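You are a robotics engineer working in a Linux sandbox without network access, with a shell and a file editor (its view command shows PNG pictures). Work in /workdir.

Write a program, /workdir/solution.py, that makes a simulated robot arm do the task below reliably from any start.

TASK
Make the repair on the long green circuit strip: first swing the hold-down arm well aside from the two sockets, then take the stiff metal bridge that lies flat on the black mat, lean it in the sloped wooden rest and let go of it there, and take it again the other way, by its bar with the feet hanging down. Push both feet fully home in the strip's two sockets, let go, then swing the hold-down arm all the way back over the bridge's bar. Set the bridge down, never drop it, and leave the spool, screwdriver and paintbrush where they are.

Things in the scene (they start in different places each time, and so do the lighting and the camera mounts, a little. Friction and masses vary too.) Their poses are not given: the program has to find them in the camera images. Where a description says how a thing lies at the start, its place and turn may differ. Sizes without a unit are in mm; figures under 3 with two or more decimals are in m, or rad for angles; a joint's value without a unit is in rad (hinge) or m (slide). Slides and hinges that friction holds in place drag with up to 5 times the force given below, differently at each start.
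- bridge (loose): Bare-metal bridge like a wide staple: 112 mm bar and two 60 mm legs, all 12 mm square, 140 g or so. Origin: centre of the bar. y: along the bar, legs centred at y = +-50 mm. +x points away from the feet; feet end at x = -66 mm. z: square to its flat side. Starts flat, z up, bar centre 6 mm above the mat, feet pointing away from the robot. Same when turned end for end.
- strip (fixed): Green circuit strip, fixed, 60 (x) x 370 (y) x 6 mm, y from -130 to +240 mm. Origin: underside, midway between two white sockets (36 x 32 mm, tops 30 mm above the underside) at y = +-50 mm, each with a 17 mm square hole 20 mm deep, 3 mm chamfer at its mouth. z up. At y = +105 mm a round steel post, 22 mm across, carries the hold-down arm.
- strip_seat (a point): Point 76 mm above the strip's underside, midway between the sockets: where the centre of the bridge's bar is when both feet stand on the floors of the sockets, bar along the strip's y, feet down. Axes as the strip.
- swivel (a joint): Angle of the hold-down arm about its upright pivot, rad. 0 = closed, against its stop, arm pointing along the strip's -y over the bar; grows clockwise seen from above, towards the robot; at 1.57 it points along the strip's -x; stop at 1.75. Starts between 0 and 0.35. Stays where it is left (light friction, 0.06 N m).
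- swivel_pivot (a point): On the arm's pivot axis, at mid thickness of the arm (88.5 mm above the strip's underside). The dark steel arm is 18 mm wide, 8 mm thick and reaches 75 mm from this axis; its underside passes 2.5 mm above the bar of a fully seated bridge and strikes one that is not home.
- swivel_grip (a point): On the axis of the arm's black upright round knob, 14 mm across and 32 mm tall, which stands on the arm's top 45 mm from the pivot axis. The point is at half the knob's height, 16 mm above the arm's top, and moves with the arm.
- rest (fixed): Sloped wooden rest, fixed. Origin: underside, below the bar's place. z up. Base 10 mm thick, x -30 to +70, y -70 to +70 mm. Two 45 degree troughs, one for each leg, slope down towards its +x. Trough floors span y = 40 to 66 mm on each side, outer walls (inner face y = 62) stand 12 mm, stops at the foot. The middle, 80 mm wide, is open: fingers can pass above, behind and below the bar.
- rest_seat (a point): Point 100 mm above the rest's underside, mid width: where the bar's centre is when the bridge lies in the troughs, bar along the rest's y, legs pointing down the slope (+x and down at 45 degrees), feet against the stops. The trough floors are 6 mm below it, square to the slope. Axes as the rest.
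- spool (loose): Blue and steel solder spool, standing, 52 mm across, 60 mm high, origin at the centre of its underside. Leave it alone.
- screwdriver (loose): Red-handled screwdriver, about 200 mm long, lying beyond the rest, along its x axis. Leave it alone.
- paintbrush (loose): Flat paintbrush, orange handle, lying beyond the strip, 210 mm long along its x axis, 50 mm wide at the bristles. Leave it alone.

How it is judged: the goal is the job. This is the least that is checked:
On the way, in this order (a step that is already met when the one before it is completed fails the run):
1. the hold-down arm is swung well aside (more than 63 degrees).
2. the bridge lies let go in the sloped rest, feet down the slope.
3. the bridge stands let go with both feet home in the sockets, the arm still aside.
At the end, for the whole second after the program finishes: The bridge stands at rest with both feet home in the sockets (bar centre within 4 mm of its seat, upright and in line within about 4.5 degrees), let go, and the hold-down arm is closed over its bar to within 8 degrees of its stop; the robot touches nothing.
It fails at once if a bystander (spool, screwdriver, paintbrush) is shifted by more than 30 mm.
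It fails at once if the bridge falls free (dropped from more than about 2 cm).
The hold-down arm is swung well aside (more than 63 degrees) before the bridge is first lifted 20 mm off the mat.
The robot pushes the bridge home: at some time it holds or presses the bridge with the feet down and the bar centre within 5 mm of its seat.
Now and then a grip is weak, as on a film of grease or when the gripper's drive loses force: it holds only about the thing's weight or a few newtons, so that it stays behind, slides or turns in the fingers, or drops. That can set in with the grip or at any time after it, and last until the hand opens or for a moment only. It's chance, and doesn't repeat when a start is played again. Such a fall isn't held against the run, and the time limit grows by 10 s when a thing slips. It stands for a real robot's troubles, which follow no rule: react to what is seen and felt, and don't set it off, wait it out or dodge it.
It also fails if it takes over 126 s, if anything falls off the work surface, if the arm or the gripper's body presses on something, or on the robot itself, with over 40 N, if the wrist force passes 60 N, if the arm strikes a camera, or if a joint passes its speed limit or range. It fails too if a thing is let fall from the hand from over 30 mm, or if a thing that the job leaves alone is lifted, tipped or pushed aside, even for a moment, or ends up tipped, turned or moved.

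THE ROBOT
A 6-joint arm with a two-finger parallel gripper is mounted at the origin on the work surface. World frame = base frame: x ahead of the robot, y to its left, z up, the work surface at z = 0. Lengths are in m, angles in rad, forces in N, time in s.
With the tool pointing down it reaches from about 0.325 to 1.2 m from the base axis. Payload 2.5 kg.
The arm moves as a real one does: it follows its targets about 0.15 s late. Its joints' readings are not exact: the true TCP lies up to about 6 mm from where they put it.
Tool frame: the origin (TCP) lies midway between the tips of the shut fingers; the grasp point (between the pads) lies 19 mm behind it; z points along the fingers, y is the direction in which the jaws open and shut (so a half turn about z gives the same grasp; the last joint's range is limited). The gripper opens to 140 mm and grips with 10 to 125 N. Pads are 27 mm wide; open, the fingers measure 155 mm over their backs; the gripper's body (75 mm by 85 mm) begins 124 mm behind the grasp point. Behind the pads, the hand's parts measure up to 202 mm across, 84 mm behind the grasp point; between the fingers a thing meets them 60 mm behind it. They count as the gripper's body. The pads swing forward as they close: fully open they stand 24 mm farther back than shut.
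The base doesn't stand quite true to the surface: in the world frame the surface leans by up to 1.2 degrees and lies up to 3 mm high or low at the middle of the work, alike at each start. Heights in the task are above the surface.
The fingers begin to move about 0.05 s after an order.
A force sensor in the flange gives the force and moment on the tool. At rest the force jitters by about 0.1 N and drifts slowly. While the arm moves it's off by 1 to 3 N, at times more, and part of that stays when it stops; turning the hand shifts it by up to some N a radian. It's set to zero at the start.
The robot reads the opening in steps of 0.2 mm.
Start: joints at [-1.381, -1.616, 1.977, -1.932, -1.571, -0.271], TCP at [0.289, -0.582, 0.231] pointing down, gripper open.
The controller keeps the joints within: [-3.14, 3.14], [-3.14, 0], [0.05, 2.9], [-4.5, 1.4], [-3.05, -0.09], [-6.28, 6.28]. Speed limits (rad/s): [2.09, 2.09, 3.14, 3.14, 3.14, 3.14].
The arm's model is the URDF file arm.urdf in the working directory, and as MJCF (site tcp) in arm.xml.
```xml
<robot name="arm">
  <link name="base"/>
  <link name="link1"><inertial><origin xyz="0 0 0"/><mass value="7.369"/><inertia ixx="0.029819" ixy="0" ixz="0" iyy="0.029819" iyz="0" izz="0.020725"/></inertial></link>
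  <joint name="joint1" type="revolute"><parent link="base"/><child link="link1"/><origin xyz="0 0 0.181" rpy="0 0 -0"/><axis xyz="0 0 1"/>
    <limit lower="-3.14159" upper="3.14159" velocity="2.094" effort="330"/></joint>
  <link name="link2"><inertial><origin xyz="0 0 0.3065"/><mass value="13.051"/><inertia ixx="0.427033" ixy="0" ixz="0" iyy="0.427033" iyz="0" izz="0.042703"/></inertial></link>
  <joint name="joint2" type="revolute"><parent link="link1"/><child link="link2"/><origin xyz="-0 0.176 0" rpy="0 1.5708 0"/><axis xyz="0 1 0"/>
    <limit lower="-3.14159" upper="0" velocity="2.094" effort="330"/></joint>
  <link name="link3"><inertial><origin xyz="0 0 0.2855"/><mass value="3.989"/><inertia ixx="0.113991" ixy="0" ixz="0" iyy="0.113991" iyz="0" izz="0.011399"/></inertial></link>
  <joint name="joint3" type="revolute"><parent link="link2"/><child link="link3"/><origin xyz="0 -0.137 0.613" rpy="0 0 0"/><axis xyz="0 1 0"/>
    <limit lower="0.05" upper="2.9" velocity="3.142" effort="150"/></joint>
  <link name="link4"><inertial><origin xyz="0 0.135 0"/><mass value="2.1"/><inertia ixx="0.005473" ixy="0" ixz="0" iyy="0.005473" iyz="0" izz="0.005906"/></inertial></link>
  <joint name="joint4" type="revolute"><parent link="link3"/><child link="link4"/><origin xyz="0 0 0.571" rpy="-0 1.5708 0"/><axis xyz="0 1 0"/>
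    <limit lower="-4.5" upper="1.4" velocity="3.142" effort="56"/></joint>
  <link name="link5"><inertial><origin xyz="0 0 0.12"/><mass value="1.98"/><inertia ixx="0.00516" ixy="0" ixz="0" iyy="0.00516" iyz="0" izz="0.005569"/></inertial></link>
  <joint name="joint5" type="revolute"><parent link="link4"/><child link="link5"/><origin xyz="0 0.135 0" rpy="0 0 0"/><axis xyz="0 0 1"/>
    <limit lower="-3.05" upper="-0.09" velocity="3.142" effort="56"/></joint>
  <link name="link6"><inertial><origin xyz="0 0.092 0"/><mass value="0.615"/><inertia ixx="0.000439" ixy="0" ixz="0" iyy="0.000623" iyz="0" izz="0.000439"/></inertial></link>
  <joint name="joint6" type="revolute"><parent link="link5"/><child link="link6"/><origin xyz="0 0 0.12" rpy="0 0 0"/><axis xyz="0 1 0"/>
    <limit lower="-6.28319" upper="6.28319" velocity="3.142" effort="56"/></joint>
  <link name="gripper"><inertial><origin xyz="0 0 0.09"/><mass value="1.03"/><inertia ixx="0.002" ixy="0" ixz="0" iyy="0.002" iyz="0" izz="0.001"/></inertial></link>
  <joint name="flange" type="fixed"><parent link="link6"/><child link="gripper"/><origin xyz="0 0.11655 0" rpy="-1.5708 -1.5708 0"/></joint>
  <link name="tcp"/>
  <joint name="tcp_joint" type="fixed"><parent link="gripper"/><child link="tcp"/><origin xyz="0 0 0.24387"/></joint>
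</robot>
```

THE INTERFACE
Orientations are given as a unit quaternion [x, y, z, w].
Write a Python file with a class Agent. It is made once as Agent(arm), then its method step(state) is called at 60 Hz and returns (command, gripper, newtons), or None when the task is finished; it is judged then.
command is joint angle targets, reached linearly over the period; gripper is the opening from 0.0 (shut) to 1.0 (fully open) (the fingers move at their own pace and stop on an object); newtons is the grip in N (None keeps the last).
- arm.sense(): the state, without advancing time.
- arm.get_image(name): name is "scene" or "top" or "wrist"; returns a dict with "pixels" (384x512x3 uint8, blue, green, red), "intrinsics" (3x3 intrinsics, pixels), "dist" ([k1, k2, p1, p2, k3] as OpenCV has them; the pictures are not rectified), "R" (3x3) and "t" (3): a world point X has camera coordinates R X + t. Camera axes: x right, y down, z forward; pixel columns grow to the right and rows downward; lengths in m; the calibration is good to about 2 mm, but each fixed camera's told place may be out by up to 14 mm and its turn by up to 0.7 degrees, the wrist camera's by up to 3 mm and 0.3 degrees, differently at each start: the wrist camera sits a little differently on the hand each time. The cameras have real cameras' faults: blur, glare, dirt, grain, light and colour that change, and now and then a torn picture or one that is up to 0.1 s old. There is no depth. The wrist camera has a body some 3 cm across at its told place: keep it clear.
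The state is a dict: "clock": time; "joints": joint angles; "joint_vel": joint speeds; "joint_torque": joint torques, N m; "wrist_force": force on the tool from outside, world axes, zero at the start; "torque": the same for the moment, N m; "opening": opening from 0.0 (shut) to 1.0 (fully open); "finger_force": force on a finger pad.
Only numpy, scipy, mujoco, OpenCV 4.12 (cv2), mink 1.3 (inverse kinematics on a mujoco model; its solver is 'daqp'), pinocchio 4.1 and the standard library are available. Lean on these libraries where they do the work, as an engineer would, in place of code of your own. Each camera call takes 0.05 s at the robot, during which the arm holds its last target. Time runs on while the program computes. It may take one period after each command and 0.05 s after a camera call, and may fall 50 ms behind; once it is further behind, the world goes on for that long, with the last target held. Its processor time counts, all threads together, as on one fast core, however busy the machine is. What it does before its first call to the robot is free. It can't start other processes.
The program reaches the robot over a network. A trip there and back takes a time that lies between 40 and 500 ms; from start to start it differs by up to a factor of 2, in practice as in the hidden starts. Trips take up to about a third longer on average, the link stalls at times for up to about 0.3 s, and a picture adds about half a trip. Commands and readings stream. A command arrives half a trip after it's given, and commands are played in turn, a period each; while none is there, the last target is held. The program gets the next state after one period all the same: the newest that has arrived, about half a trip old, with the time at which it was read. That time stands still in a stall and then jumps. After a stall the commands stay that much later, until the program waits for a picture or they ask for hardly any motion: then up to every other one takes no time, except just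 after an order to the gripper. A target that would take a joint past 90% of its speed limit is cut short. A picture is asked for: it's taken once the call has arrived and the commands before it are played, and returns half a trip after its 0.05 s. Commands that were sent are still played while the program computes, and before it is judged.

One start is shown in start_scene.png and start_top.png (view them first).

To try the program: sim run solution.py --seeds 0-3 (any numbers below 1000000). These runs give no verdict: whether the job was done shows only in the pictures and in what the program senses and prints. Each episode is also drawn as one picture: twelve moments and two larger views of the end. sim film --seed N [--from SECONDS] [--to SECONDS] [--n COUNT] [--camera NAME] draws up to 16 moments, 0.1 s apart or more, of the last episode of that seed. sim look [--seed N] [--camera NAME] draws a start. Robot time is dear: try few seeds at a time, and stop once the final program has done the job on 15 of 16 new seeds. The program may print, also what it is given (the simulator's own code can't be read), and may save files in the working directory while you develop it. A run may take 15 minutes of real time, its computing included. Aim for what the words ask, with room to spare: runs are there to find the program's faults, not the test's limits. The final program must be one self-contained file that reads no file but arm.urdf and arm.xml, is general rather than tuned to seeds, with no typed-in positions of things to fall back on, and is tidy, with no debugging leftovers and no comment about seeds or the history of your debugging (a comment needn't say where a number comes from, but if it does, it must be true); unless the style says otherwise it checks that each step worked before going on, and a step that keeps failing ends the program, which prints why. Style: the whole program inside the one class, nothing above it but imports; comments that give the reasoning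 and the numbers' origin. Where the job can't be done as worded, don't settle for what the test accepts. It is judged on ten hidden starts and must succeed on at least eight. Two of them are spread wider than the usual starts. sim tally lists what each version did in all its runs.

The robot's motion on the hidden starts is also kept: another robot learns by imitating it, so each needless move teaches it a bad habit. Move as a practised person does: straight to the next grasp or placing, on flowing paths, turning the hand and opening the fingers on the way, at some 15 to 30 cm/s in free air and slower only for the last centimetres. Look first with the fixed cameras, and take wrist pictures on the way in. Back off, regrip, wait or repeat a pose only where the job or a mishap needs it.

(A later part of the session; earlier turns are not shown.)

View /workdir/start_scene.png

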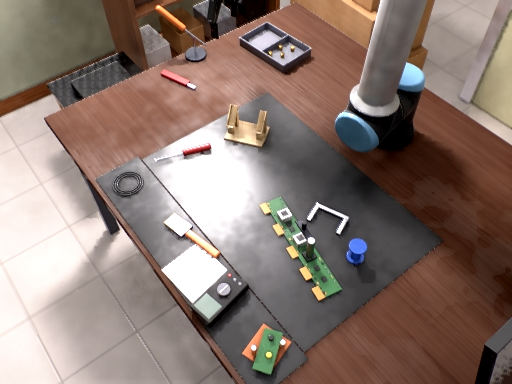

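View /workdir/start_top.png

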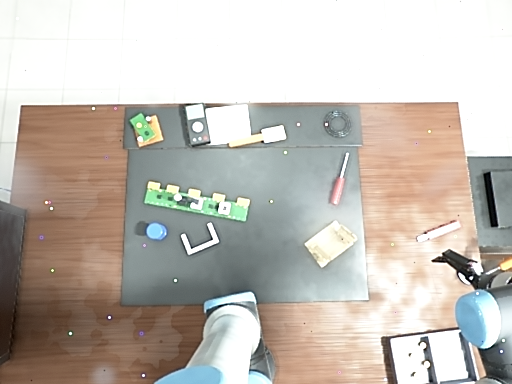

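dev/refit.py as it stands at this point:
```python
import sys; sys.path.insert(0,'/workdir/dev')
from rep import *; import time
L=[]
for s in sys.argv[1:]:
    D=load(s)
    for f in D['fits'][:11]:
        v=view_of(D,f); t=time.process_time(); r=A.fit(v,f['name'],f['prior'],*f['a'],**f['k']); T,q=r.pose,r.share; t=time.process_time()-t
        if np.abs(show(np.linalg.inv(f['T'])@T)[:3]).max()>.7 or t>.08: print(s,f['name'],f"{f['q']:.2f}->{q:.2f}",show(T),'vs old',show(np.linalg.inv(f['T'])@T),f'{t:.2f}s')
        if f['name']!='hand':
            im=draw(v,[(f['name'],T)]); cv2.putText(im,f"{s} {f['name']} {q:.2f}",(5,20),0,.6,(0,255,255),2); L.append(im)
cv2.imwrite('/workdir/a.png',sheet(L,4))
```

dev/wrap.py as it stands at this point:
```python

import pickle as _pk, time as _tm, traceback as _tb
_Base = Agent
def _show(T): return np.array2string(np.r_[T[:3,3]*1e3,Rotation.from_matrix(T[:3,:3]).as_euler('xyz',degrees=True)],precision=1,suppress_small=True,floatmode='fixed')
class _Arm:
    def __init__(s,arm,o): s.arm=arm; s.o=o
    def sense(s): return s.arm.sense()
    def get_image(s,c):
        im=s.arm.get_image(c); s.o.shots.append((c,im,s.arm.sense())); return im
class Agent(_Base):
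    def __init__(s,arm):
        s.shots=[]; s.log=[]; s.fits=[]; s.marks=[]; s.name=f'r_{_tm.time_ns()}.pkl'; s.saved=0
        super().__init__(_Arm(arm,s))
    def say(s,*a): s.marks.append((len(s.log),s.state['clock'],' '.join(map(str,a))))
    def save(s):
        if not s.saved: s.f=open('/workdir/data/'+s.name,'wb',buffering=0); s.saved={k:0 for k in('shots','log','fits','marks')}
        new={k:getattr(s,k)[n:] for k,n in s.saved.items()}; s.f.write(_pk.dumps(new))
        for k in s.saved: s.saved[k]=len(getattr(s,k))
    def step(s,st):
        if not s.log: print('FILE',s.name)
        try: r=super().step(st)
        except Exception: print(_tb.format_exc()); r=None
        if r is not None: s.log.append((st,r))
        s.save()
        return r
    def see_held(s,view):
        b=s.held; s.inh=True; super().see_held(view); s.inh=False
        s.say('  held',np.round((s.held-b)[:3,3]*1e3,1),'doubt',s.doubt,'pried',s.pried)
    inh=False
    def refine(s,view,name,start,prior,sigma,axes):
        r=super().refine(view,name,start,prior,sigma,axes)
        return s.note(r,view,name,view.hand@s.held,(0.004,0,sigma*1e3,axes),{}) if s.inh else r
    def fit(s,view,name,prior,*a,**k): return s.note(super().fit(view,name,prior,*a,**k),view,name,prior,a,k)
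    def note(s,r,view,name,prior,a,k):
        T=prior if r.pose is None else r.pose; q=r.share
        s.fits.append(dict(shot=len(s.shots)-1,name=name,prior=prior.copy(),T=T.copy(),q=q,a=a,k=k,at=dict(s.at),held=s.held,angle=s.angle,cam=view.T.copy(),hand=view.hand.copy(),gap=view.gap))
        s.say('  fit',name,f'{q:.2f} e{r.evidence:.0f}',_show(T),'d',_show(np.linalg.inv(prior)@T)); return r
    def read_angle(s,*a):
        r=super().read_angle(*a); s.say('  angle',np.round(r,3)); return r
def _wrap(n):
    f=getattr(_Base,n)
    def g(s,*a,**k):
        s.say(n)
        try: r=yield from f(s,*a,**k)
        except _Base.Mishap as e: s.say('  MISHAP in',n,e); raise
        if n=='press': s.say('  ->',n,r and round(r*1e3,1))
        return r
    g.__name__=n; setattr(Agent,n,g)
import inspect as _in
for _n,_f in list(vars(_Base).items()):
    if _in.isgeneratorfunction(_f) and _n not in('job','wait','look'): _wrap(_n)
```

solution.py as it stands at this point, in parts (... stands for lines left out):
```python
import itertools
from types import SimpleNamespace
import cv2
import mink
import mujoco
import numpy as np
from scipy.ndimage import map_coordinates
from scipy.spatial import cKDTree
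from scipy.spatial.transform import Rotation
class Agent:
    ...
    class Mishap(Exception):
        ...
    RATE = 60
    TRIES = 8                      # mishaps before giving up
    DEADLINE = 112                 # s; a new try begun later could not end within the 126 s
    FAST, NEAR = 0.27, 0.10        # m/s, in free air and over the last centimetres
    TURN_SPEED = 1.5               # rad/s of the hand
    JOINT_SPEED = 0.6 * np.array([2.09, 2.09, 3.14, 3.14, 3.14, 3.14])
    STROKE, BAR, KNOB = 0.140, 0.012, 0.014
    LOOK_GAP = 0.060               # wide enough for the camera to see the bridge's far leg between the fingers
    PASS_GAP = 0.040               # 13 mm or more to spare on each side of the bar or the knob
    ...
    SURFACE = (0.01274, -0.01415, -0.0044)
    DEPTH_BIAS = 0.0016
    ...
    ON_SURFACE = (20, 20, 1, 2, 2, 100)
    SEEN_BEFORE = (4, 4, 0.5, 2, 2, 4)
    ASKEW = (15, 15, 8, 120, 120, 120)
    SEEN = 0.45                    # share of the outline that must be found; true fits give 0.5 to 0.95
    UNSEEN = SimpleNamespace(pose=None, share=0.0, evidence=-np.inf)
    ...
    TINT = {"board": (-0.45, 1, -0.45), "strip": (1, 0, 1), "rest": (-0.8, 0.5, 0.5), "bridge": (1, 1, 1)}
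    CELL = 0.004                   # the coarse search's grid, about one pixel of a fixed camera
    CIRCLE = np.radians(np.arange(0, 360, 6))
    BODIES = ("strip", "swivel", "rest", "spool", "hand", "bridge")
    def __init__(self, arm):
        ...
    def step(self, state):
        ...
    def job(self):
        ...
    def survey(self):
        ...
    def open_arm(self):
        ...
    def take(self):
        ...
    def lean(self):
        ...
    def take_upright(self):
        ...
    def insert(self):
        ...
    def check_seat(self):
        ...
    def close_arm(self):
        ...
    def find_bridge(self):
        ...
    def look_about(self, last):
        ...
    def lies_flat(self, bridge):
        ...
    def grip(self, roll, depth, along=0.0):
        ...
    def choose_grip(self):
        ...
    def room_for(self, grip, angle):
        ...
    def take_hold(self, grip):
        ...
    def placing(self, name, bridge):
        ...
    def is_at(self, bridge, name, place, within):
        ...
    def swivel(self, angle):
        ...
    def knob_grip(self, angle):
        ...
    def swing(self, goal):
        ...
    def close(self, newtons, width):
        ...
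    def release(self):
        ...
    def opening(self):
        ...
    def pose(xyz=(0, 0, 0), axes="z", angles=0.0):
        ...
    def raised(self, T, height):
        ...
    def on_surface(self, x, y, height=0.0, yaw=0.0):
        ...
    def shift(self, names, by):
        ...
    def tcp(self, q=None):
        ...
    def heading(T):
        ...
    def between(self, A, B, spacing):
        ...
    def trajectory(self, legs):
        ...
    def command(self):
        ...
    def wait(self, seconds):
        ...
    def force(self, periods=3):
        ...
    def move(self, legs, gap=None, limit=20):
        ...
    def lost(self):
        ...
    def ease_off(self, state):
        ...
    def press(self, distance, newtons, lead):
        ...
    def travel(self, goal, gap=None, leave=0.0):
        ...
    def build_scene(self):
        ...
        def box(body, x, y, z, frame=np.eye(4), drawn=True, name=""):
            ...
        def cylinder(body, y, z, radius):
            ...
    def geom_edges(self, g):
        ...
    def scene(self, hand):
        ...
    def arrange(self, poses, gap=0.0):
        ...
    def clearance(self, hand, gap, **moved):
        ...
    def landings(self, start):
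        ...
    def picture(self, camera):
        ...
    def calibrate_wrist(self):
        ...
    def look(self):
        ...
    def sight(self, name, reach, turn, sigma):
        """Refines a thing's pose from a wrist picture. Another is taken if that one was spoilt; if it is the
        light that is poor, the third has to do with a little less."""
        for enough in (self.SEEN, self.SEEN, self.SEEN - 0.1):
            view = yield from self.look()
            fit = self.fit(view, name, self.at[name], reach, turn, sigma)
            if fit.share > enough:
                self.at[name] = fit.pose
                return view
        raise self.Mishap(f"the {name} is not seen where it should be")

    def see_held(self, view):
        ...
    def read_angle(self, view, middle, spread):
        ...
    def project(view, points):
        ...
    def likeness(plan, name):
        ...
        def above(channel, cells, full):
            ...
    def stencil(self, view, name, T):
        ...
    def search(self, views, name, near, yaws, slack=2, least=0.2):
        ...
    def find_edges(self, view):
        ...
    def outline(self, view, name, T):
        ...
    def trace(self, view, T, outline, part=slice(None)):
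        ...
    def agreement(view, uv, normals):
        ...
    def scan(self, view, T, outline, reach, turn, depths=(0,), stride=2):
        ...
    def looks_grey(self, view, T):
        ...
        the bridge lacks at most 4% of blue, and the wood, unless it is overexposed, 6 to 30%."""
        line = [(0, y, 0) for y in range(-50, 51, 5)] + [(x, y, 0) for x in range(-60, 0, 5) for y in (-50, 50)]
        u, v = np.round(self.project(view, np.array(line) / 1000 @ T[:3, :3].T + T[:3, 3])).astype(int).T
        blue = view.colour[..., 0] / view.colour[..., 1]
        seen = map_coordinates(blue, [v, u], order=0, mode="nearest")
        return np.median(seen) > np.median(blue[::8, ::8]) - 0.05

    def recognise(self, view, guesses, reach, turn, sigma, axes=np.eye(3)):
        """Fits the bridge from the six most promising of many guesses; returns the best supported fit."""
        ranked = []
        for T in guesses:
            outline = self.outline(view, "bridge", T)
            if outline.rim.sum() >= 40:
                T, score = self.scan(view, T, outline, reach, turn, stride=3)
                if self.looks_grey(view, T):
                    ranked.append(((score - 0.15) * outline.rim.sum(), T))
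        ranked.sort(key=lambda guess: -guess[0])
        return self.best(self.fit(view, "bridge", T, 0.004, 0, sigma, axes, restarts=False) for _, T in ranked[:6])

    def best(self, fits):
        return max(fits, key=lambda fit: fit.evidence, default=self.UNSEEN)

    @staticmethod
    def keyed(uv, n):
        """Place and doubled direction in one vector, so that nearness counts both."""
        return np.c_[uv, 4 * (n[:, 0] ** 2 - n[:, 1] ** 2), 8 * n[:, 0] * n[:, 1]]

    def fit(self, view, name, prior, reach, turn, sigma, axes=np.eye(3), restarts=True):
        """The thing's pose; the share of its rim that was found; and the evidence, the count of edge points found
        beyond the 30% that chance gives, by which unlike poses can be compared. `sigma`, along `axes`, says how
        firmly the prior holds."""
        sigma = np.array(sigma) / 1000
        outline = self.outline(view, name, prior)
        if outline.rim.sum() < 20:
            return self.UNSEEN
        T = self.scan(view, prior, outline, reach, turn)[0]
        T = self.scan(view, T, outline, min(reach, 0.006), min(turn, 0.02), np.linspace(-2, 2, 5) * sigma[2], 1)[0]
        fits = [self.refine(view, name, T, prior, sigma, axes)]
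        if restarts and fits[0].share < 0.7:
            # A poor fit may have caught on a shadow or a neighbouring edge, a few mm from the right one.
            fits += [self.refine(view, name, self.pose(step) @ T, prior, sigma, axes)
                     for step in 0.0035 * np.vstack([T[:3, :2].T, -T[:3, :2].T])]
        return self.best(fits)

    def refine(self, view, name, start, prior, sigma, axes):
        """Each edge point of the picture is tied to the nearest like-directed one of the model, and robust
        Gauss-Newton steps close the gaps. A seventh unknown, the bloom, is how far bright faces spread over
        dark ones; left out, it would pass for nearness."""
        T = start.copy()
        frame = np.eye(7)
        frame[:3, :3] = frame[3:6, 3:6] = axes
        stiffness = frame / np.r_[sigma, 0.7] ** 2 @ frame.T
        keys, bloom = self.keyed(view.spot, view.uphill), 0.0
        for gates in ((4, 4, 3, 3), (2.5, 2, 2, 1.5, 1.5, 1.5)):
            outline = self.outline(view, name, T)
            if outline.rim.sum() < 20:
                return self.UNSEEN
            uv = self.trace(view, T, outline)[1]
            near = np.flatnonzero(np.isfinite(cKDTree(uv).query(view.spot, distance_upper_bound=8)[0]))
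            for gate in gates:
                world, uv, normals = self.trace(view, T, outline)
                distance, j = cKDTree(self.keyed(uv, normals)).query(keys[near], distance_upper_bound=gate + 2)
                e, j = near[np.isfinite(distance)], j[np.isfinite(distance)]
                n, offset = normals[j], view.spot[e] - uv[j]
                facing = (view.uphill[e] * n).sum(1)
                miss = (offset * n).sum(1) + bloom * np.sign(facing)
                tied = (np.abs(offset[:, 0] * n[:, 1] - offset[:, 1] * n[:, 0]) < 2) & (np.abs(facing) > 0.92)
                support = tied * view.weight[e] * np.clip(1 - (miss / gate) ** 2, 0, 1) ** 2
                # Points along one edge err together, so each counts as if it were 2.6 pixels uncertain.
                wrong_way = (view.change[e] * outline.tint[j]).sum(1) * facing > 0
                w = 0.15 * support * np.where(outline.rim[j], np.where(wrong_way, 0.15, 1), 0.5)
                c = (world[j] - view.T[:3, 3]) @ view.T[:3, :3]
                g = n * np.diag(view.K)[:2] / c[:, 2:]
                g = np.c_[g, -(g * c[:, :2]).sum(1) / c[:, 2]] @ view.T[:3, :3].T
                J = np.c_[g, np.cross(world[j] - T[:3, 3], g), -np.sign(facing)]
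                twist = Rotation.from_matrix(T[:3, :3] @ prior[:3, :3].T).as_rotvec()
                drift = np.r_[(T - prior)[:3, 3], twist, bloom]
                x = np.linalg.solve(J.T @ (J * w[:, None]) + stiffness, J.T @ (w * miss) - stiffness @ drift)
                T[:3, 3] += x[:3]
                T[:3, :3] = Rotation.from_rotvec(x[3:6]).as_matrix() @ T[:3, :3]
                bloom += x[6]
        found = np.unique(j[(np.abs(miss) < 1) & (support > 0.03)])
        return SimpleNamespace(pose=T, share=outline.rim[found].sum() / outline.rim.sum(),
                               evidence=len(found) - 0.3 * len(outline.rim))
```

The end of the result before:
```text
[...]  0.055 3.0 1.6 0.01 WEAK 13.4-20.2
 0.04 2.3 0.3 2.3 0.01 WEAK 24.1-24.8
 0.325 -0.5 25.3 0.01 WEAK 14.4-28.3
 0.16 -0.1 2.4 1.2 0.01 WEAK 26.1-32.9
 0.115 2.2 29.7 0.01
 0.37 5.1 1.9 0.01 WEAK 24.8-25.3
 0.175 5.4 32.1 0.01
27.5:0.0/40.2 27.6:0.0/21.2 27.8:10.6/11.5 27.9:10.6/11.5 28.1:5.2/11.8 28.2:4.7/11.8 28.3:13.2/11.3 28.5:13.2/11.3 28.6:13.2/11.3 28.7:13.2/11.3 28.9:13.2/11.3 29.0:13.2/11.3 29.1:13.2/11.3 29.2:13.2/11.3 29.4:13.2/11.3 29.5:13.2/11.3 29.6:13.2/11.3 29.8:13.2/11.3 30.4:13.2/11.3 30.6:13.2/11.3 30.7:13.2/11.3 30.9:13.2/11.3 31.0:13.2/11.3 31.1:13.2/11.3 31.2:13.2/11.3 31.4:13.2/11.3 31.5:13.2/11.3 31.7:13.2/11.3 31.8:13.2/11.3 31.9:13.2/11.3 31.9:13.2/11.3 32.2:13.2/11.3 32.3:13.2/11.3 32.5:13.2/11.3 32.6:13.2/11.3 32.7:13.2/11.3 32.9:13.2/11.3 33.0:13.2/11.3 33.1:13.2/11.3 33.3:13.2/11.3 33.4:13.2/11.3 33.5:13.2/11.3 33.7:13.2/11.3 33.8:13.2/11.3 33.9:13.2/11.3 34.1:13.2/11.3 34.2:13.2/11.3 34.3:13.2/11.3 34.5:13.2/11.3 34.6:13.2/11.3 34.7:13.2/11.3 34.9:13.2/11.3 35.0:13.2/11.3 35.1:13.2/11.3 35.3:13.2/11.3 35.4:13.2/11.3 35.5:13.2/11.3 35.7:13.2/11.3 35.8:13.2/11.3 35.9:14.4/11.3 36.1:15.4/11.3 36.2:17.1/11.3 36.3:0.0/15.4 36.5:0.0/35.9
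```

```bash
cd /workdir && python - <<'E'
s=open('solution.py').read()
def rep(a,b):
    global s
    assert s.count(a)==1,(s.count(a),a); s=s.replace(a,b)
rep('''        if restarts and fits[0].share < 0.7:
            # A poor fit may have caught on a shadow or a neighbouring edge, a few mm from the right one.
''','''        if restarts and (fits[0].share < 0.7 or name == "rest"):
            # A fit may have caught on a shadow or a neighbouring edge, a few mm from the right one. On the rest
            # that can look good, for its base's bright upper edge passes for the unlit lower one.
''')
open('solution.py','w').write(s)
E
python dev/refit.py 12 13 14 15 16 17 18 19 20 21 22 | grep rest | awk '{print}' | grep -v 'old \[ *-\?0\.[0-9]\? \+-\?0\.[0-9]\? \+-\?0\.[0-9]\? '; awk 'length>120{print FILENAME": "FNR}' solution.py; sed -n 1,330p solution.py
```

```text
18 rest 0.83->0.57 [ 601.2 -140.7    5.4    0.7    0.5   73.6] vs old [2.4 0.8 0.9 0.  0.  0.2] 0.17s
19 rest 0.74->0.75 [ 486.2 -344.4    8.6    0.4    0.7   46.9] vs old [-0.8  0.1  1.  -0.  -0.   0. ] 0.17s
20 rest 0.85->0.60 [ 419.2 -227.     7.9    0.8    0.4   78.5] vs old [2.6 0.5 0.8 0.  0.1 0.1] 0.17s
import itertools
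from types import SimpleNamespace

import cv2
import mink
import mujoco
import numpy as np
from scipy.ndimage import map_coordinates
from scipy.spatial import cKDTree
from scipy.spatial.transform import Rotation


class Agent:
    """Swings the hold-down arm aside, turns the bridge by way of the rest, seats it and closes the arm.

    The fixed cameras find the things to a centimetre or two. On the way in to each grasp or placing, one
    wrist picture is matched against the edges of a model of the thing, which leaves about a millimetre;
    touch finds the last of the depth. The job is a generator that yields one command a period.
    Poses are 4x4 matrices in m.
    """

    class Mishap(Exception):
        """A step did not work."""

    RATE = 60
    TRIES = 8                      # mishaps before giving up
    DEADLINE = 112                 # s; a new try begun later could not end within the 126 s

    FAST, NEAR = 0.27, 0.10        # m/s, in free air and over the last centimetres
    TURN_SPEED = 1.5               # rad/s of the hand
    JOINT_SPEED = 0.6 * np.array([2.09, 2.09, 3.14, 3.14, 3.14, 3.14])

    STROKE, BAR, KNOB = 0.140, 0.012, 0.014
    LOOK_GAP = 0.060               # wide enough for the camera to see the bridge's far leg between the fingers
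    PASS_GAP = 0.040               # 13 mm or more to spare on each side of the bar or the knob

    # The surface's lean and the joints' errors are the same at each start. Touching the mat with the
    # fingertips at eight places gave this plane (z at the base axis, dz/dx, dz/dy) to 0.15 mm, and showed
    # that the wrist camera sees things DEPTH_BIAS too far away. The plane only steadies the pictures' fit.
    SURFACE = (0.01274, -0.01415, -0.0044)
    DEPTH_BIAS = 0.0016

    # How far a fit may trust its starting pose: standard deviations along x, y, z in mm and about them in mrad.
    ON_SURFACE = (20, 20, 1, 2, 2, 100)
    SEEN_BEFORE = (4, 4, 0.5, 2, 2, 4)
    ASKEW = (15, 15, 8, 120, 120, 120)
    SEEN = 0.45                    # share of the outline that must be found; true fits give 0.5 to 0.95
    UNSEEN = SimpleNamespace(pose=None, share=0.0, evidence=-np.inf)

    # Mixes of blue, green and red that fall from a thing to what is behind it. They tell its true rim from the
    # rim of its shadow. "strip" is the strip's white sockets and steel post, "board" its green part.
    TINT = {"board": (-0.45, 1, -0.45), "strip": (1, 0, 1), "rest": (-0.8, 0.5, 0.5), "bridge": (1, 1, 1)}

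    CELL = 0.004                   # the coarse search's grid, about one pixel of a fixed camera
    CIRCLE = np.radians(np.arange(0, 360, 6))
    BODIES = ("strip", "swivel", "rest", "spool", "hand", "bridge")

    def __init__(self, arm):
        cv2.setNumThreads(1)
        self.arm = arm
        self.ik = mink.Configuration(mujoco.MjModel.from_xml_path("arm.xml"))
        self.ik_task = mink.FrameTask("tcp", "site", position_cost=1.0, orientation_cost=1.0)
        self.ik_limits = [mink.ConfigurationLimit(self.ik.model)]
        self.build_scene()
        # The bridge in the rest's and in the strip's frame. Its y runs against theirs, so that the hand's
        # camera stays on the same end of the bar from the mat to the sockets.
        self.LEANING = self.pose((0, 0, 0.100), "YZ", (np.pi / 4, np.pi))
        self.SEATED = self.pose((0, 0, 0.076), "YZ", (np.pi / 2, np.pi))
        self.AWAY = self.pose((10, 0, 10))
        self.at = {}               # where each thing is believed to be
        self.angle = 0.175         # of the hold-down arm: the middle of its starting range until it is seen
        self.held = None           # the bridge in the hand's frame, while it is held
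        self.askew = False         # the loose bridge is not lying flat on the mat
        self.leaned = False        # it has lain in the rest
        self.felt_home = False     # its feet were felt to meet the sockets' floors
        self.pried = False         # since it was taken, the fingers have been forced apart
        self.doubt = False         # since it was taken, it may have moved in the fingers
        self.searches = 0          # for it, since it was last held
        self.gap, self.newtons = self.STROKE, 10.0
        self.recent = []           # the last half second's states
        self.zero = np.zeros(3)    # the force felt in free air
        self.commands = self.job()

    def step(self, state):
        self.state = state
        self.pried |= self.opening() > self.BAR + 0.002
        self.recent = self.recent[-self.RATE // 2:] + [state]
        self.doubt |= self.pried or max(s["finger_force"] for s in self.recent[-5:]) < self.newtons / 2
        return next(self.commands, None)

    # ---------------------------------------------------------------- the job; each step returns the next

    def job(self):
        self.q = np.array(self.state["joints"])
        self.home = self.tcp()
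        stage, mishaps = self.survey, 0
        while stage:
            try:
                stage = yield from stage()
            except self.Mishap as why:
                mishaps += 1
                print(f"{self.state['clock']:.1f} s, {stage.__name__}: {why}")
                if mishaps >= self.TRIES or self.state["clock"] > self.DEADLINE:
                    print("Giving up: the step keeps failing.")
                    return
                if stage in (self.open_arm, self.close_arm):
                    yield from self.release()
                elif stage != self.survey and self.held is None:
                    stage = self.find_bridge
                elif stage == self.insert and mishaps % 2 == 0:
                    stage = self.lean      # the troughs square the bridge up for a fresh grip
                self.doubt = True

    def survey(self):
        """Finds everything with the two fixed cameras."""
        views = [self.picture("top"), self.picture("scene")]
        self.calibrate_wrist()
        ahead = self.on_surface(0.6, 0)[:3, 3]    # only sets the perspective of the search's stencils
        # The cameras may disagree by 4 cm. The bridge is the most distinct thing, so it lines them up.
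        bridge, spots = self.search(views, "bridge", ahead + (0, 0, self.BAR / 2), self.CIRCLE, slack=6)
        for view, spot in zip(views, spots):
            view.T[:3, 3] += bridge[:3, 3] - spot
        # The rest is tall, so its outline depends on its place: find that first, then its turn.
        rest = self.search(views, "rest", ahead, self.CIRCLE[::3], slack=3)[0]
        self.at = {"bridge": bridge,
                   "rest": self.search(views, "rest", rest[:3, 3], self.CIRCLE)[0],
                   "strip": self.search(views, "strip", ahead, np.radians(np.arange(-60, 61, 4)))[0],
                   "spool": self.search(views, "spool", ahead, [0.0])[0]}
        self.shift(self.at, np.zeros(3))
        yield self.command()
        return self.open_arm

    def open_arm(self):
        yield from self.travel(self.raised(self.knob_grip(self.angle), 0.06), self.LOOK_GAP, leave=0.035)
        before = self.at["strip"]
        view = yield from self.sight("strip", 0.035, 0.08, self.ON_SURFACE)
        # The fixed cameras are out by much the same amount for everything on the mat.
        self.shift(("bridge", "rest", "spool"), (self.at["strip"] - before)[:3, 3])
        self.angle = self.read_angle(view, self.angle, 0.3)
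        # 83 degrees is well past the 63 asked for; another angle if the arm would then be in the hand's way.
        goal = max((1.45, 1.35, 1.6, 1.68), key=lambda angle: self.room_for(self.grip(0, 0.002), angle))
        yield from self.swing(goal)
        return self.take

    def take(self):
        """Takes the bridge from the mat, or from wherever it has fallen."""
        grip = self.choose_grip()
        yield from self.travel(self.at["bridge"] @ grip @ self.pose((0, 0, -0.07)), self.LOOK_GAP, leave=0.035)
        before = self.at["bridge"]
        yield from self.sight("bridge", 0.025, 0.12, self.ASKEW if self.askew else self.ON_SURFACE)
        if not self.askew:
            self.shift(("rest", "spool"), (self.at["bridge"] - before)[:3, 3])
        grip = self.choose_grip()
        yield from self.move([(self.at["bridge"] @ grip @ self.pose((0, 0, -0.025)), 0.15),
                              (self.at["bridge"] @ grip, 0.07)], self.PASS_GAP)
        yield from self.take_hold(grip)
        by_the_bar = grip[0, 2] < -0.5
        return self.insert if by_the_bar and self.leaned else self.lean

    def lean(self):
        yield from self.travel(self.raised(self.placing("rest", self.LEANING), 0.04), leave=0.03)
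        view = yield from self.sight("rest", 0.025, 0.12, self.ON_SURFACE)
        self.see_held(view)
        # Straight down meets the trough floors and the stops together.
        place = self.placing("rest", self.LEANING)
        by_touch = 0.012 if self.doubt else 0.005
        yield from self.move([(self.raised(place, 0.02), self.NEAR), (self.raised(place, by_touch), 0.06)], limit=8)
        yield from self.press(by_touch + 0.008, 3, lead=0.0012)
        self.at["bridge"] = self.at["rest"] @ self.LEANING
        yield from self.release()
        # The open hand rolls a quarter turn round the bar, in the rest's open middle.
        yield from self.move([(self.tcp() @ self.pose((0, 0, -0.012)), self.NEAR),
                              (self.at["bridge"] @ self.grip(np.pi / 2, -0.016), self.FAST)], self.LOOK_GAP)
        return self.take_upright

    def take_upright(self):
        # The joints' errors are some 3 mm different in this posture, so the rest is sighted afresh. Seen
        # along its legs the bridge mirrors the mat and shows faintly: the rest says where it must be.
        view = yield from self.sight("rest", 0.008, 0, (4, 4, 1.5, 2, 2, 4))
        bridge = self.fit(view, "bridge", self.at["rest"] @ self.LEANING, 0.006, 0, (1, 1, 1, 5, 5, 5))
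        if bridge.share < 0.35:
            raise self.Mishap("the bridge is not seen lying in the rest")
        self.at["bridge"] = bridge.pose
        grip = self.grip(np.pi / 2, 0.019)
        yield from self.move([(self.at["bridge"] @ grip, self.NEAR)], self.PASS_GAP)
        yield from self.take_hold(grip)
        self.leaned = True
        return self.insert

    def insert(self):
        # The picture is taken just short of the strip, where the bright bar shows against the mat and not
        # against a white socket.
        yield from self.travel(self.placing("strip", self.pose((-0.05, -0.02, 0.045)) @ self.SEATED), leave=0.03)
        view = yield from self.sight("strip", 0.008, 0, self.SEEN_BEFORE)
        self.see_held(view)
        # The holes are 20 mm deep: slow from above their mouths and by touch for the last 4 mm, or by touch all
        # the way if the bridge may not be where it is thought to be.
        place = self.placing("strip", self.SEATED)
        by_touch, lead = (0.03, 0.0025) if self.doubt else (0.004, 0.0018)
        yield from self.move([(self.raised(place, 0.04), 0.15), (self.raised(place, max(by_touch, 0.024)), 0.06),
                              (self.raised(place, by_touch), 0.03)], limit=10)
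        depth = yield from self.press(by_touch + 0.014, 7, lead)
        if depth is not None and by_touch - depth > 0.012:     # the mouths' chamfers end 17 mm up
            raise self.Mishap("the feet stopped short of the sockets' floors")
        self.felt_home = depth is not None
        self.at["bridge"] = self.at["strip"] @ self.SEATED
        yield from self.release()
        return self.check_seat

    def check_seat(self):
        """Looks at the bridge on the way to the knob: the arm would strike one that is not home."""
        way = self.between(self.raised(self.tcp(), 0.07), self.raised(self.knob_grip(self.angle), 0.05), 0.002)
        yield from self.travel(way[len(way) * 3 // 5], leave=0.04)
        view = yield from self.look()
        bridge = self.fit(view, "bridge", self.at["strip"] @ self.SEATED, 0.012, 0, (3, 3, 3, 30, 30, 30))
        if not (self.is_at(bridge.pose, "strip", self.SEATED, 0.007) if bridge.share > self.SEEN else self.felt_home):
            raise self.Mishap("the bridge is not standing home in the sockets")
        return self.close_arm

    def close_arm(self):
        # Aimed at the stop itself: each millimetre past it would be 20 N at the knob.
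        yield from self.swing(0.0)
        yield from self.move([(self.raised(self.tcp(), 0.06), 0.15)])
        view = yield from self.sight("strip", 0.008, 0, self.SEEN_BEFORE)
        self.angle = self.read_angle(view, 0.8, 0.9)
        if self.angle > 0.09:      # 5 of the 8 degrees allowed
            raise self.Mishap("the hold-down arm is not closed")

    def find_bridge(self):
        """After a slip or a miss: looks from above for where the bridge now is, and goes on from there."""
        self.felt_home = False
        self.searches += 1
        yield from self.release()
        last, found = self.at.pop("bridge"), None
        try:
            if self.searches != 2:
                found = yield from self.look_about(last)
            if found is None:
                # It is out of the wrist camera's sight, or that has misled once: clear the fixed cameras' view.
                yield from self.travel(self.home, leave=0.04)
                yield from self.wait(0.2)
                last = self.search([self.picture("top"), self.picture("scene")], "bridge",
                                   self.on_surface(*last[:2, 3], self.BAR / 2)[:3, 3], self.CIRCLE, slack=6)[0]
                found = yield from self.look_about(last)
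        finally:
            self.at["bridge"] = bridge = last if found is None else found
        if found is None:
            raise self.Mishap("the bridge is nowhere to be seen")
        # Of its two like poses: flat side up or, if it stands, with its y as in the sockets.
        if (bridge[2, 2] if abs(bridge[2, 2]) > 0.4 else -bridge[1, 1]) < 0:
            self.at["bridge"] = bridge = bridge @ self.pose(axes="x", angles=np.pi)
        self.askew = not self.lies_flat(bridge)
        if not self.askew:
            self.shift(["bridge"], np.zeros(3))
        if self.is_at(bridge, "rest", self.LEANING, 0.013):    # the troughs leave it 6 mm of play
            self.at["bridge"] = self.at["rest"] @ self.LEANING
            yield from self.travel(self.at["bridge"] @ self.grip(np.pi / 2, -0.016), self.LOOK_GAP)
            return self.take_upright
        # One that has dropped into the sockets is taken again too, and pushed home.
        return self.take

    def look_about(self, last):
        """The bridge's pose as the wrist camera sees it from above where it last was, or None."""
        above = self.pose((*last[:2, 3], 0.17), "ZX", (self.heading(self.tcp())[0], np.pi))
        yield from self.travel(above @ self.pose((-0.05, 0, 0)), self.STROKE, leave=0.04)
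        view = yield from self.look()
        rest = self.fit(view, "rest", self.at["rest"], 0.008, 0, (4, 4, 1.5, 2, 2, 4))
        if rest.evidence > 100:
            self.at["rest"] = rest.pose
        flat = self.search([view], "bridge", self.on_surface(*last[:2, 3], self.BAR / 2)[:3, 3], self.CIRCLE, least=0)
        likely = [flat[0], last, self.at["rest"] @ self.LEANING, self.at["strip"] @ self.SEATED]
        best = self.recognise(view, likely, 0.008, 0.04, (6, 6, 3, 40, 40, 60))
        if best.evidence < 100:    # chance finds on the rest give up to 70, the bridge in plain sight 120 or more
            best = self.best([best, self.recognise(view, self.landings(last), 0.04, 0.08, self.ASKEW)])
        return best.pose if best.share > self.SEEN or best.evidence >= 100 else None

    def lies_flat(self, bridge):
        return abs(bridge[2, 2]) > 0.995 and bridge[2, 3] < self.on_surface(*bridge[:2, 3])[2, 3] + 0.011

    # ---------------------------------------------------------------- grasps

    def grip(self, roll, depth, along=0.0):
        """The hand in the bridge's frame: from its flat side (roll 0) or over the bar (roll 90 degrees),
        the fingertips `depth` past the bar's centre."""
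        return self.pose(axes="YZX", angles=(roll, np.pi / 2, np.pi)) @ self.pose((along, 0, depth))

    def choose_grip(self):
        """The first grip with room for the hand. On the mat the tips go 2 mm past the bar's centre: they hold
        8 mm of it and stay 4 mm off the mat, which is so stiff that 2 mm into it would be 60 N."""
        options = []
        for (roll, depth), along in itertools.product(((np.pi / 2, 0.019), (0, 0.002), (0, -0.001)),
                                                      (0, 0.012, -0.012, 0.02, -0.02)):
            grip = self.grip(roll, depth, along)
            hand = self.at["bridge"] @ grip
            tips = [hand @ (x, y, -0.001, 1) for x in (-0.0135, 0.0135) for y in (-0.027, 0.027)]
            if hand[2, 2] < -0.6 and min(t[2] - self.on_surface(*t[:2])[2, 3] for t in tips) > 0.002:
                options.append((self.room_for(grip, self.angle), grip))
        room, grip = max(options, key=lambda option: option[0], default=(-1, None))
        if room < 0:
            raise self.Mishap("there is no room to take the bridge where it lies")
        return grip

    def room_for(self, grip, angle):
        """The hand's clearance, in whole mm, on its way in to a grip with the hold-down arm at this angle.
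        8 mm counts as plenty."""
        return min(8, *(round(1000 * self.clearance(self.at["bridge"] @ grip @ self.pose((0, 0, -back)),
                                                    self.PASS_GAP + back / 3, bridge=self.AWAY,
                                                    swivel=self.swivel(angle))) for back in (0, 0.025, 0.05)))

    def take_hold(self, grip):
        # The bridge weighs 1.4 N, so a light grip does. Taken by the fingertips from its flat side, its legs'
        # leverage needs a little more.
        yield from self.close(10 if grip[0, 2] < -0.5 else 16, self.BAR)
        self.held, self.searches = np.linalg.inv(grip), 0
        self.pried = self.doubt = False

    def placing(self, name, bridge):
        """Where the hand must be for the held bridge to have this pose in the named thing's frame."""
        return self.at[name] @ bridge @ np.linalg.inv(self.held)

    def is_at(self, bridge, name, place, within):
        off = np.linalg.inv(self.at[name] @ place) @ bridge
        return np.linalg.norm(off[:3, 3]) < within and min(off[0, 0], abs(off[1, 1])) > np.cos(0.1)

    def swivel(self, angle):
        return self.at["strip"] @ self.pose((0, 0.105, 0.0885), "z", -angle)

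    def knob_grip(self, angle):
        """Tips 9 mm above the arm, jaws across it: the pads push the knob round and leave it free to slide."""
        return self.swivel(angle) @ self.pose((0, -0.045, 0.013), "ZX", (-np.pi / 2, np.pi))
```

```bash
cd /workdir && python - <<'E'
s=open('solution.py').read()
def rep(a,b,n=1):
    global s
    assert s.count(a)==n,(s.count(a),a); s=s.replace(a,b)
rep('(4, 4, 1.5, 2, 2, 4))','self.NEW_POSTURE)',2)
rep('''    ASKEW = (15''','''    NEW_POSTURE = (4, 4, 1.5, 2, 2, 4)
    ASKEW = (15''')
rep('''    SEEN = 0.45                    # share of the outline that must be found; true fits give 0.5 to 0.95
''','''    SEEN = 0.45                    # share of a thing's rim that must be found; most true fits give 0.55 to 0.95
    PLAIN = 100                    # evidence (see `fit`) that convinces by itself, as when half the rim is unlit
''')
rep("if rest.evidence > 100:","if rest.evidence > self.PLAIN:")
rep("if best.evidence < 100:    # chance finds on the rest give up to 70, the bridge in plain sight 120 or more","if best.evidence < self.PLAIN:")
rep("best.evidence >= 100","best.evidence >= self.PLAIN")
rep("if fit.share > enough:","if fit.share > enough or fit.evidence > self.PLAIN:")
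rep("def recognise(self, view, guesses, reach, turn, sigma, axes=np.eye(3)):","def recognise(self, view, guesses, reach, turn, sigma):")
rep('0.004, 0, sigma, axes, restarts=False)','0.004, 0, sigma, restarts=False)')
rep("def fit(self, view, name, prior, reach, turn, sigma, axes=np.eye(3), restarts=True):","def fit(self, view, name, prior, reach, turn, sigma, restarts=True):")
rep('''by which unlike poses can be compared. `sigma`, along `axes`, says how
        firmly the prior holds."""''','''by which unlike poses can be compared. `sigma` says how firmly the
        prior holds."""''')
rep("self.refine(view, name, T, prior, sigma, axes)]","self.refine(view, name, T, prior, sigma)]")
rep("self.pose(step) @ T, prior, sigma, axes)","self.pose(step) @ T, prior, sigma)")
rep("def refine(self, view, name, start, prior, sigma, axes):","def refine(self, view, name, start, prior, sigma, axes=np.eye(3)):")
rep('''dark ones; left out, it would pass for nearness."""''','''dark ones; left out, it would pass for nearness. `sigma` is in m and rad, along `axes`."""''')
open('solution.py','w').write(s)
s=open('dev/wrap.py').read()
s=s.replace("def refine(s,view,name,start,prior,sigma,axes):","def refine(s,view,name,start,prior,sigma,axes=np.eye(3)):").replace("(0.004,0,sigma*1e3,axes)","(0.004,0,sigma*1e3)")
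open('dev/wrap.py','w').write(s)
E
awk 'length>120{print FILENAME": "FNR}' solution.py; python -m pyflakes solution.py 2>&1 | head; sed -n 330,545p solution.py; sed -n 640,745p solution.py
```

```text
    def knob_grip(self, angle):
        """Tips 9 mm above the arm, jaws across it: the pads push the knob round and leave it free to slide."""
        return self.swivel(angle) @ self.pose((0, -0.045, 0.013), "ZX", (-np.pi / 2, np.pi))

    def swing(self, goal):
        grip = self.knob_grip(self.angle)
        yield from self.move([(self.raised(grip, 0.04), 0.2), (grip, self.NEAR)], self.PASS_GAP)
        yield from self.close(10, self.KNOB)
        try:
            yield from self.move([(self.knob_grip(a), self.NEAR if a > 0.1 or goal > 1 else 0.02)
                                  for a in np.linspace(self.angle, goal, 25)[1:]], limit=30)
        finally:
            knob = np.linalg.inv(self.swivel(0)) @ self.tcp()[:, 3]
            self.angle = np.arctan2(-knob[0], -knob[1])
        yield from self.wait(0.15)  # the fingers answer sooner than the arm
        if abs(self.opening() - self.KNOB) > 0.004:
            raise self.Mishap("the knob did not stay between the fingers")
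        yield from self.release()

    def close(self, newtons, width):
        self.newtons = newtons
        for _ in range(round(1.5 * self.RATE)):
            self.gap = max(self.gap - 0.15 / self.RATE, 0.0)
            yield self.command()
            if self.opening() < width / 2:
                raise self.Mishap("the fingers closed on nothing")
            if self.gap == 0 and self.opening() < width + 0.002 and self.state["finger_force"] > newtons / 2:
                return
        raise self.Mishap("the fingers found no firm hold")

    def release(self):
        self.held = None
        if self.gap < self.PASS_GAP:
            for self.gap in np.linspace(max(self.gap, self.opening()), self.PASS_GAP, 12):
                yield self.command()

    def opening(self):
        return self.state["opening"] * self.STROKE

    # ---------------------------------------------------------------- poses and motion

    @staticmethod
    def pose(xyz=(0, 0, 0), axes="z", angles=0.0):
        T = np.eye(4)
        T[:3, :3] = Rotation.from_euler(axes, angles).as_matrix()
        T[:3, 3] = xyz
        return T

    def raised(self, T, height):
        return self.pose((0, 0, height)) @ T

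    def on_surface(self, x, y, height=0.0, yaw=0.0):
        level, dx, dy = self.SURFACE
        return self.pose((x, y, level + dx * x + dy * y + height), "XYZ", (dy, -dx, yaw))

    def shift(self, names, by):
        """Slides the believed poses of things over the surface."""
        for name in names:
            T = self.at[name]
            self.at[name] = self.on_surface(*(T[:3, 3] + by)[:2], self.BAR / 2 * (name == "bridge"),
                                            np.arctan2(T[1, 0], T[0, 0]))

    def tcp(self, q=None):
        self.ik.update(self.q if q is None else q)
        return self.ik.get_transform_frame_to_world("tcp", "site").as_matrix()

    @staticmethod
    def heading(T):
        """The hand's turn and its two tilts from pointing down. The turn is kept within half a turn of the
        camera pointing along -y, as it does for most of the job, so that the last joint never winds up."""
        angles = Rotation.from_matrix(T[:3, :3] * (1, -1, -1)).as_euler("ZYX")
        return angles - (2 * np.pi * (angles[0] > np.pi / 2), 0, 0)

    def between(self, A, B, spacing):
        """Hand poses on the straight way from A (left out) to B."""
        a, b = self.heading(A), self.heading(B)
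        n = 1 + int(max(np.linalg.norm((B - A)[:3, 3]), 0.15 * np.linalg.norm(b - a)) / spacing)
        return [self.pose(A[:3, 3] + u * (B - A)[:3, 3], "ZYX", a + u * (b - a) + (0, 0, np.pi))
                for u in np.arange(1, n + 1) / n]

    def trajectory(self, legs):
        """Joint targets, one a period, along straight legs given as (pose, speed). A 0.37 s moving average
        rounds the corners and eases the start and the stop."""
        last = self.tcp()
        knots, times = [self.q], [0.0]
        for goal, speed in legs:
            for T in self.between(last, goal, 0.012):
                self.ik_task.set_target(mink.SE3.from_matrix(T))
                for _ in range(3):
                    change = mink.solve_ik(self.ik, [self.ik_task], 1.0, "daqp", 1e-9, limits=self.ik_limits)
                    self.ik.integrate_inplace(change, 1.0)
                if np.linalg.norm(self.ik_task.compute_error(self.ik)) > 0.002:
                    raise self.Mishap("the way is out of the arm's reach")
                turn = Rotation.from_matrix(T[:3, :3] @ last[:3, :3].T).magnitude()
                times.append(times[-1] + max(np.linalg.norm((T - last)[:3, 3]) / speed, turn / self.TURN_SPEED,
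                                             *np.abs(self.ik.q - knots[-1]) / self.JOINT_SPEED, 1e-4))
                knots.append(self.ik.q)
                last = T
        window = np.hanning(24)[1:-1]
        ticks = np.arange(2 - len(window), times[-1] * self.RATE + len(window)) / self.RATE
        return np.column_stack([np.convolve(np.interp(ticks, times, joint), window / window.sum(), "valid")
                                for joint in np.transpose(knots)])

    def command(self):
        return self.q, self.gap / self.STROKE, self.newtons

    def wait(self, seconds):
        for _ in range(round(seconds * self.RATE)):
            yield self.command()

    def force(self, periods=3):
        return np.median([state["wrist_force"] for state in self.recent[-periods:]], axis=0)

    def move(self, legs, gap=None, limit=20):
        """Follows the legs, changing the opening on the way; stops for a knock or a lost bridge."""
        path = self.trajectory(legs)
        gaps = np.linspace(self.gap, self.gap if gap is None else gap, len(path))
        for k, (self.q, self.gap) in enumerate(zip(path, gaps)):
            yield self.command()
            # Turning the hand shifts the sensor and letting go unloads it, so a knock is a force that differs
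            # both from the last half second's and from the one felt in free air at the last picture.
            # Readings still arriving from before the fingers opened say nothing about this move.
            knock = min(np.linalg.norm(self.force() - usual) for usual in (self.force(self.RATE // 2), self.zero))
            if knock > limit and (self.gap == 0 or self.opening() > 0.03):
                yield from self.ease_off(self.recent[-10:][0])     # to where it was just before
                yield from self.wait(0.8)                          # for the readings to catch up
                raise self.Mishap("the hand ran into something")
            if self.held is not None and self.opening() < self.BAR / 2:
                for ahead in np.cumsum(np.linspace(1, 0, 16)):
                    self.q = np.array([np.interp(k + ahead, range(len(path)), joint) for joint in path.T])
                    yield self.command()
                self.lost()

    def lost(self):
        self.at["bridge"], self.held = self.tcp(self.state["joints"]) @ self.held, None
        raise self.Mishap("the bridge slipped out of the fingers")

    def ease_off(self, state):
        """Takes back the commands that have run ahead of the arm."""
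        for self.q in np.linspace(self.q, state["joints"], 7)[1:]:
            yield self.command()

    def press(self, distance, newtons, lead):
        """Lowers the bridge until it bears with the force; returns how far that was, or None if it never did.

        Contact through the grip is up to 13 N per mm in the sockets and 24 in the rest, and news of it takes
        half a second, longer in a stall; so the target is never more than `lead` ahead of the reported place."""
        start, first = self.tcp(), self.q
        last = self.trajectory([(self.raised(start, -distance), self.NEAR)])[-1]
        asked = 0.0
        for _ in range(20 * self.RATE):
            gone = (start - self.tcp(self.state["joints"]))[2, 3]
            if self.opening() < self.BAR / 2:
                self.lost()
            if (self.force() - self.zero)[2] > newtons:
                yield from self.ease_off(self.state)
                return gone
            if gone > distance - 0.0005:
                break
            asked = np.clip(gone + lead, asked, min(asked + 0.008 / self.RATE, distance))
            self.q = first + (last - first) * asked / distance
            yield self.command()
        return None

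    def travel(self, goal, gap=None, leave=0.0):
        """Goes to the goal by the lowest way that passes everything by 12 mm, or else by the clearest.
        `leave` is how far the hand must first withdraw if it is down among things: straight up with the
        bridge, and otherwise backwards along its fingers, which then hook nothing."""
        start = self.tcp()
        leave *= start[2, 3] < 0.15
        start = start @ self.pose((0, 0, -leave)) if self.held is None else self.raised(start, leave)
        heights, best = (0, 0.025, 0.05, 0.08, 0.12), (-1, None)
        for up, down in sorted(itertools.product(heights, heights), key=sum):
            corners = [start, self.raised(start, up), self.raised(goal, down), goal]
            room = 0.012
            for A, B in itertools.pairwise(corners):
                for T in self.between(A, B, 0.015):
                    if room > best[0]:
                        room = min(room, self.clearance(T, max(self.gap, gap or 0)))
            if room > best[0] + 0.001:
                best = (room, corners)
            if room >= 0.012:
                break
        yield from self.move(list(zip(best[1], (0.15, 0.15, self.FAST, 0.2))), gap)

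    # ---------------------------------------------------------------- model of the scene

    def build_scene(self):
        """Boxes and cylinders, in mm. Sizes are the task's, but for the post's height, the strip's amber tabs
        and the rest's uprights and trough ends, read from wrist pictures, and the hand's linkage, which is a
        Robotiq 2F-140's. Parts that are not `drawn` only hide others and take up room."""
        spec = mujoco.MjSpec()

        def box(body, x, y, z, frame=np.eye(4), drawn=True, name=""):
            low, high = np.sort([x, y, z]).T / 1000
            body.add_geom(type=mujoco.mjtGeom.mjGEOM_BOX, size=(high - low) / 2, group=int(not drawn), name=name,
                          pos=(frame @ np.r_[(high + low) / 2, 1])[:3], density=4200,
                          quat=Rotation.from_matrix(frame[:3, :3]).as_quat(scalar_first=True))

        def cylinder(body, y, z, radius):
            body.add_geom(type=mujoco.mjtGeom.mjGEOM_CYLINDER, size=np.array([radius, np.ptp(z) / 2, 0]) / 1000,
                          pos=np.array([0, y, np.mean(z)]) / 1000)

        strip, swivel, rest, spool, hand, bridge = (spec.worldbody.add_body(name=name, mocap=name != "bridge")
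                                                    for name in self.BODIES)
        bridge.add_freejoint()
        mat = self.on_surface(0, 0)
        spec.worldbody.add_geom(type=mujoco.mjtGeom.mjGEOM_PLANE, size=[0, 0, 1], pos=mat[:3, 3], name="mat",
                                quat=Rotation.from_matrix(mat[:3, :3]).as_quat(scalar_first=True))
        box(strip, (-30, 30), (-130, 240), (0, 6), name="board")
        cylinder(strip, 105, (6, 97), 11)
        for y in (-110, -26, 55, 137, 220):
            box(strip, (25, 47), (y - 20, y + 20), (0, 12), drawn=False)
        box(swivel, (-9, 9), (-75, 0), (-4, 4))
        cylinder(swivel, -45, (4, 36), 7)
        box(rest, (-30, 70), (-70, 70), (0, 10))
    # ---------------------------------------------------------------- pictures

    def picture(self, camera):
        """An undistorted picture without hot pixels, brightened so that its brightest parts are about 1."""
        shot = self.arm.get_image(camera)
        self.state = self.arm.sense()
        median = cv2.medianBlur(shot["pixels"], 3)
        clean = np.where(cv2.absdiff(shot["pixels"], median) > 90, median, shot["pixels"])
        colour = cv2.undistort(clean.astype(np.float32), shot["intrinsics"], shot["dist"])
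        white = max(float(np.percentile(median[::4, ::4], 99)), 10)
        T = np.eye(4)
        T[:3, :3], T[:3, 3] = shot["R"].T, -shot["R"].T @ shot["t"]
        return SimpleNamespace(colour=(colour / white + 0.03) ** 0.75, K=shot["intrinsics"], T=T,
                               hand=self.tcp(self.state["joints"]), gap=self.opening())

    def calibrate_wrist(self):
        """The wrist camera's told mount is up to 3 mm out; where it sees the two pads says how."""
        view = self.picture("wrist")
        self.find_edges(view)
        pads = self.fit(view, "hand", view.hand, 0.005, 0, (2, 2, 2, 3, 3, 3))
        hand = pads.pose if pads.share > 0.25 else view.hand
        self.told_mount = np.linalg.inv(view.hand) @ view.T
        self.mount = self.pose((0, 0, -self.DEPTH_BIAS)) @ np.linalg.inv(hand) @ view.T

    def look(self):
        yield from self.wait(0.2)  # the arm is 0.15 s late and the picture may be 0.1 s old
        view = self.picture("wrist")
        if self.held is not None and view.gap < self.BAR / 2:
            self.lost()
        view.hand = view.T @ np.linalg.inv(self.told_mount)
        view.T = view.hand @ self.mount
        self.zero = np.array(self.state["wrist_force"])
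        self.find_edges(view)
        return view

    def sight(self, name, reach, turn, sigma):
        """Refines a thing's pose from a wrist picture. Another is taken if that one was spoilt; if it is the
        light that is poor, the third has to do with a little less."""
        for enough in (self.SEEN, self.SEEN, self.SEEN - 0.1):
            view = yield from self.look()
            fit = self.fit(view, name, self.at[name], reach, turn, sigma)
            if fit.share > enough or fit.evidence > self.PLAIN:
                self.at[name] = fit.pose
                return view
        raise self.Mishap(f"the {name} is not seen where it should be")

    def see_held(self, view):
        """Measures how the bridge lies in the hand. The pads centre and square it, but a weak grip may have let
        it slide or turn on them, or, if the fingers were felt to be pried apart, roll a quarter turn.

        The bar's long sides look much the same however it slides, so the few edges that run across them
        count as much, up to 0.75 each. A slip must be seen to be believed: each kind costs 0.2, and a turn,
        for which a central grip gives no cause, 0.3."""
        centre, axes, found, counts = self.held[:3, 3], view.hand[:3, :3], [], None
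        slips = np.mgrid[-0.012:0.0121:0.001, 0:1, -0.012:0.0045 - centre[2]:0.002].reshape(3, -1).T
        slip_cost = (1 - np.exp(-(slips / 0.003) ** 2)).sum(1)
        pitches = np.r_[0, np.arange(0.1, 0.42, 0.05), -np.arange(0.1, 0.42, 0.05)]
        for roll, pitch in itertools.product((0, np.pi / 2)[:1 + self.pried], pitches):
            T = view.hand @ self.pose(centre, "YX", (pitch, roll)) @ self.pose(-centre) @ self.held
            world, _, normals = self.trace(view, T, self.outline(view, "bridge", T))
            across = (np.abs(normals[:, 1]) > 0.7).astype(int)
            counts = np.bincount(across, minlength=2) + 1 if counts is None else counts
            strength = self.agreement(view, self.project(view, world + (slips @ axes.T)[:, None]), normals)
            score = (np.minimum(strength / 0.6, 1) - 0.25) @ (1 / counts[across])
            score -= 0.2 * (slip_cost + 1.5 * bool(pitch) + bool(roll))
            found.append((score.max(), self.pose(axes @ slips[score.argmax()]) @ T))
        T = max(found, key=lambda f: f[0])[1]
        fit = self.refine(view, "bridge", T, T, np.array((1.5, 0.7, 1.5, 8, 15, 4)) / 1000, axes)
        before = self.held
        if fit.share > self.SEEN:
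            self.held = np.linalg.inv(view.hand) @ fit.pose
        self.doubt |= fit.share <= self.SEEN or np.linalg.norm((self.held - before) @ (-0.06, 0, 0, 1)) > 0.005

    def read_angle(self, view, middle, spread):
        """The hold-down arm's angle at which its outline best agrees with the picture."""
        angles = np.arange(max(middle - spread, -0.05), middle + spread, 0.015)
        scores = []
        for angle in angles:
            T = self.swivel(angle)
            _, uv, normals = self.trace(view, T, self.outline(view, "swivel", T))
            scores.append(self.agreement(view, uv, normals).sum())
        return angles[np.argmax(np.convolve(scores, (1, 2, 1), "same"))]

    @staticmethod
    def project(view, points):
        c = (points - view.T[:3, 3]) @ view.T[:3, :3] @ view.K.T
        return c[..., :2] / np.maximum(c[..., 2:], 1e-3)

    # ---------------------------------------------------------------- coarse search, by colour and silhouette

    @staticmethod
    def likeness(plan, name):
        """How much each cell stands out from its surroundings in the thing's own colour, 0 to 1."""
        blue, green, red = cv2.split(plan)

        def above(channel, cells, full):
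            bump = cv2.morphologyEx(channel, cv2.MORPH_TOPHAT, np.ones((cells, cells), np.uint8))
            return np.clip((bump - np.median(bump)) / full, 0, 1)

        if name == "strip":
            return above(green - np.maximum(red, blue), 25, 0.12)
        if name == "spool":
            return above(blue - red, 25, 0.25)
        if name == "rest":         # yellow, or merely bright where it is overexposed
            return (above(np.minimum(red, green) - blue, 55, 0.1) + above(green, 55, 0.3)) / 2
        return above(np.minimum(blue, red), 7, 0.2)
```

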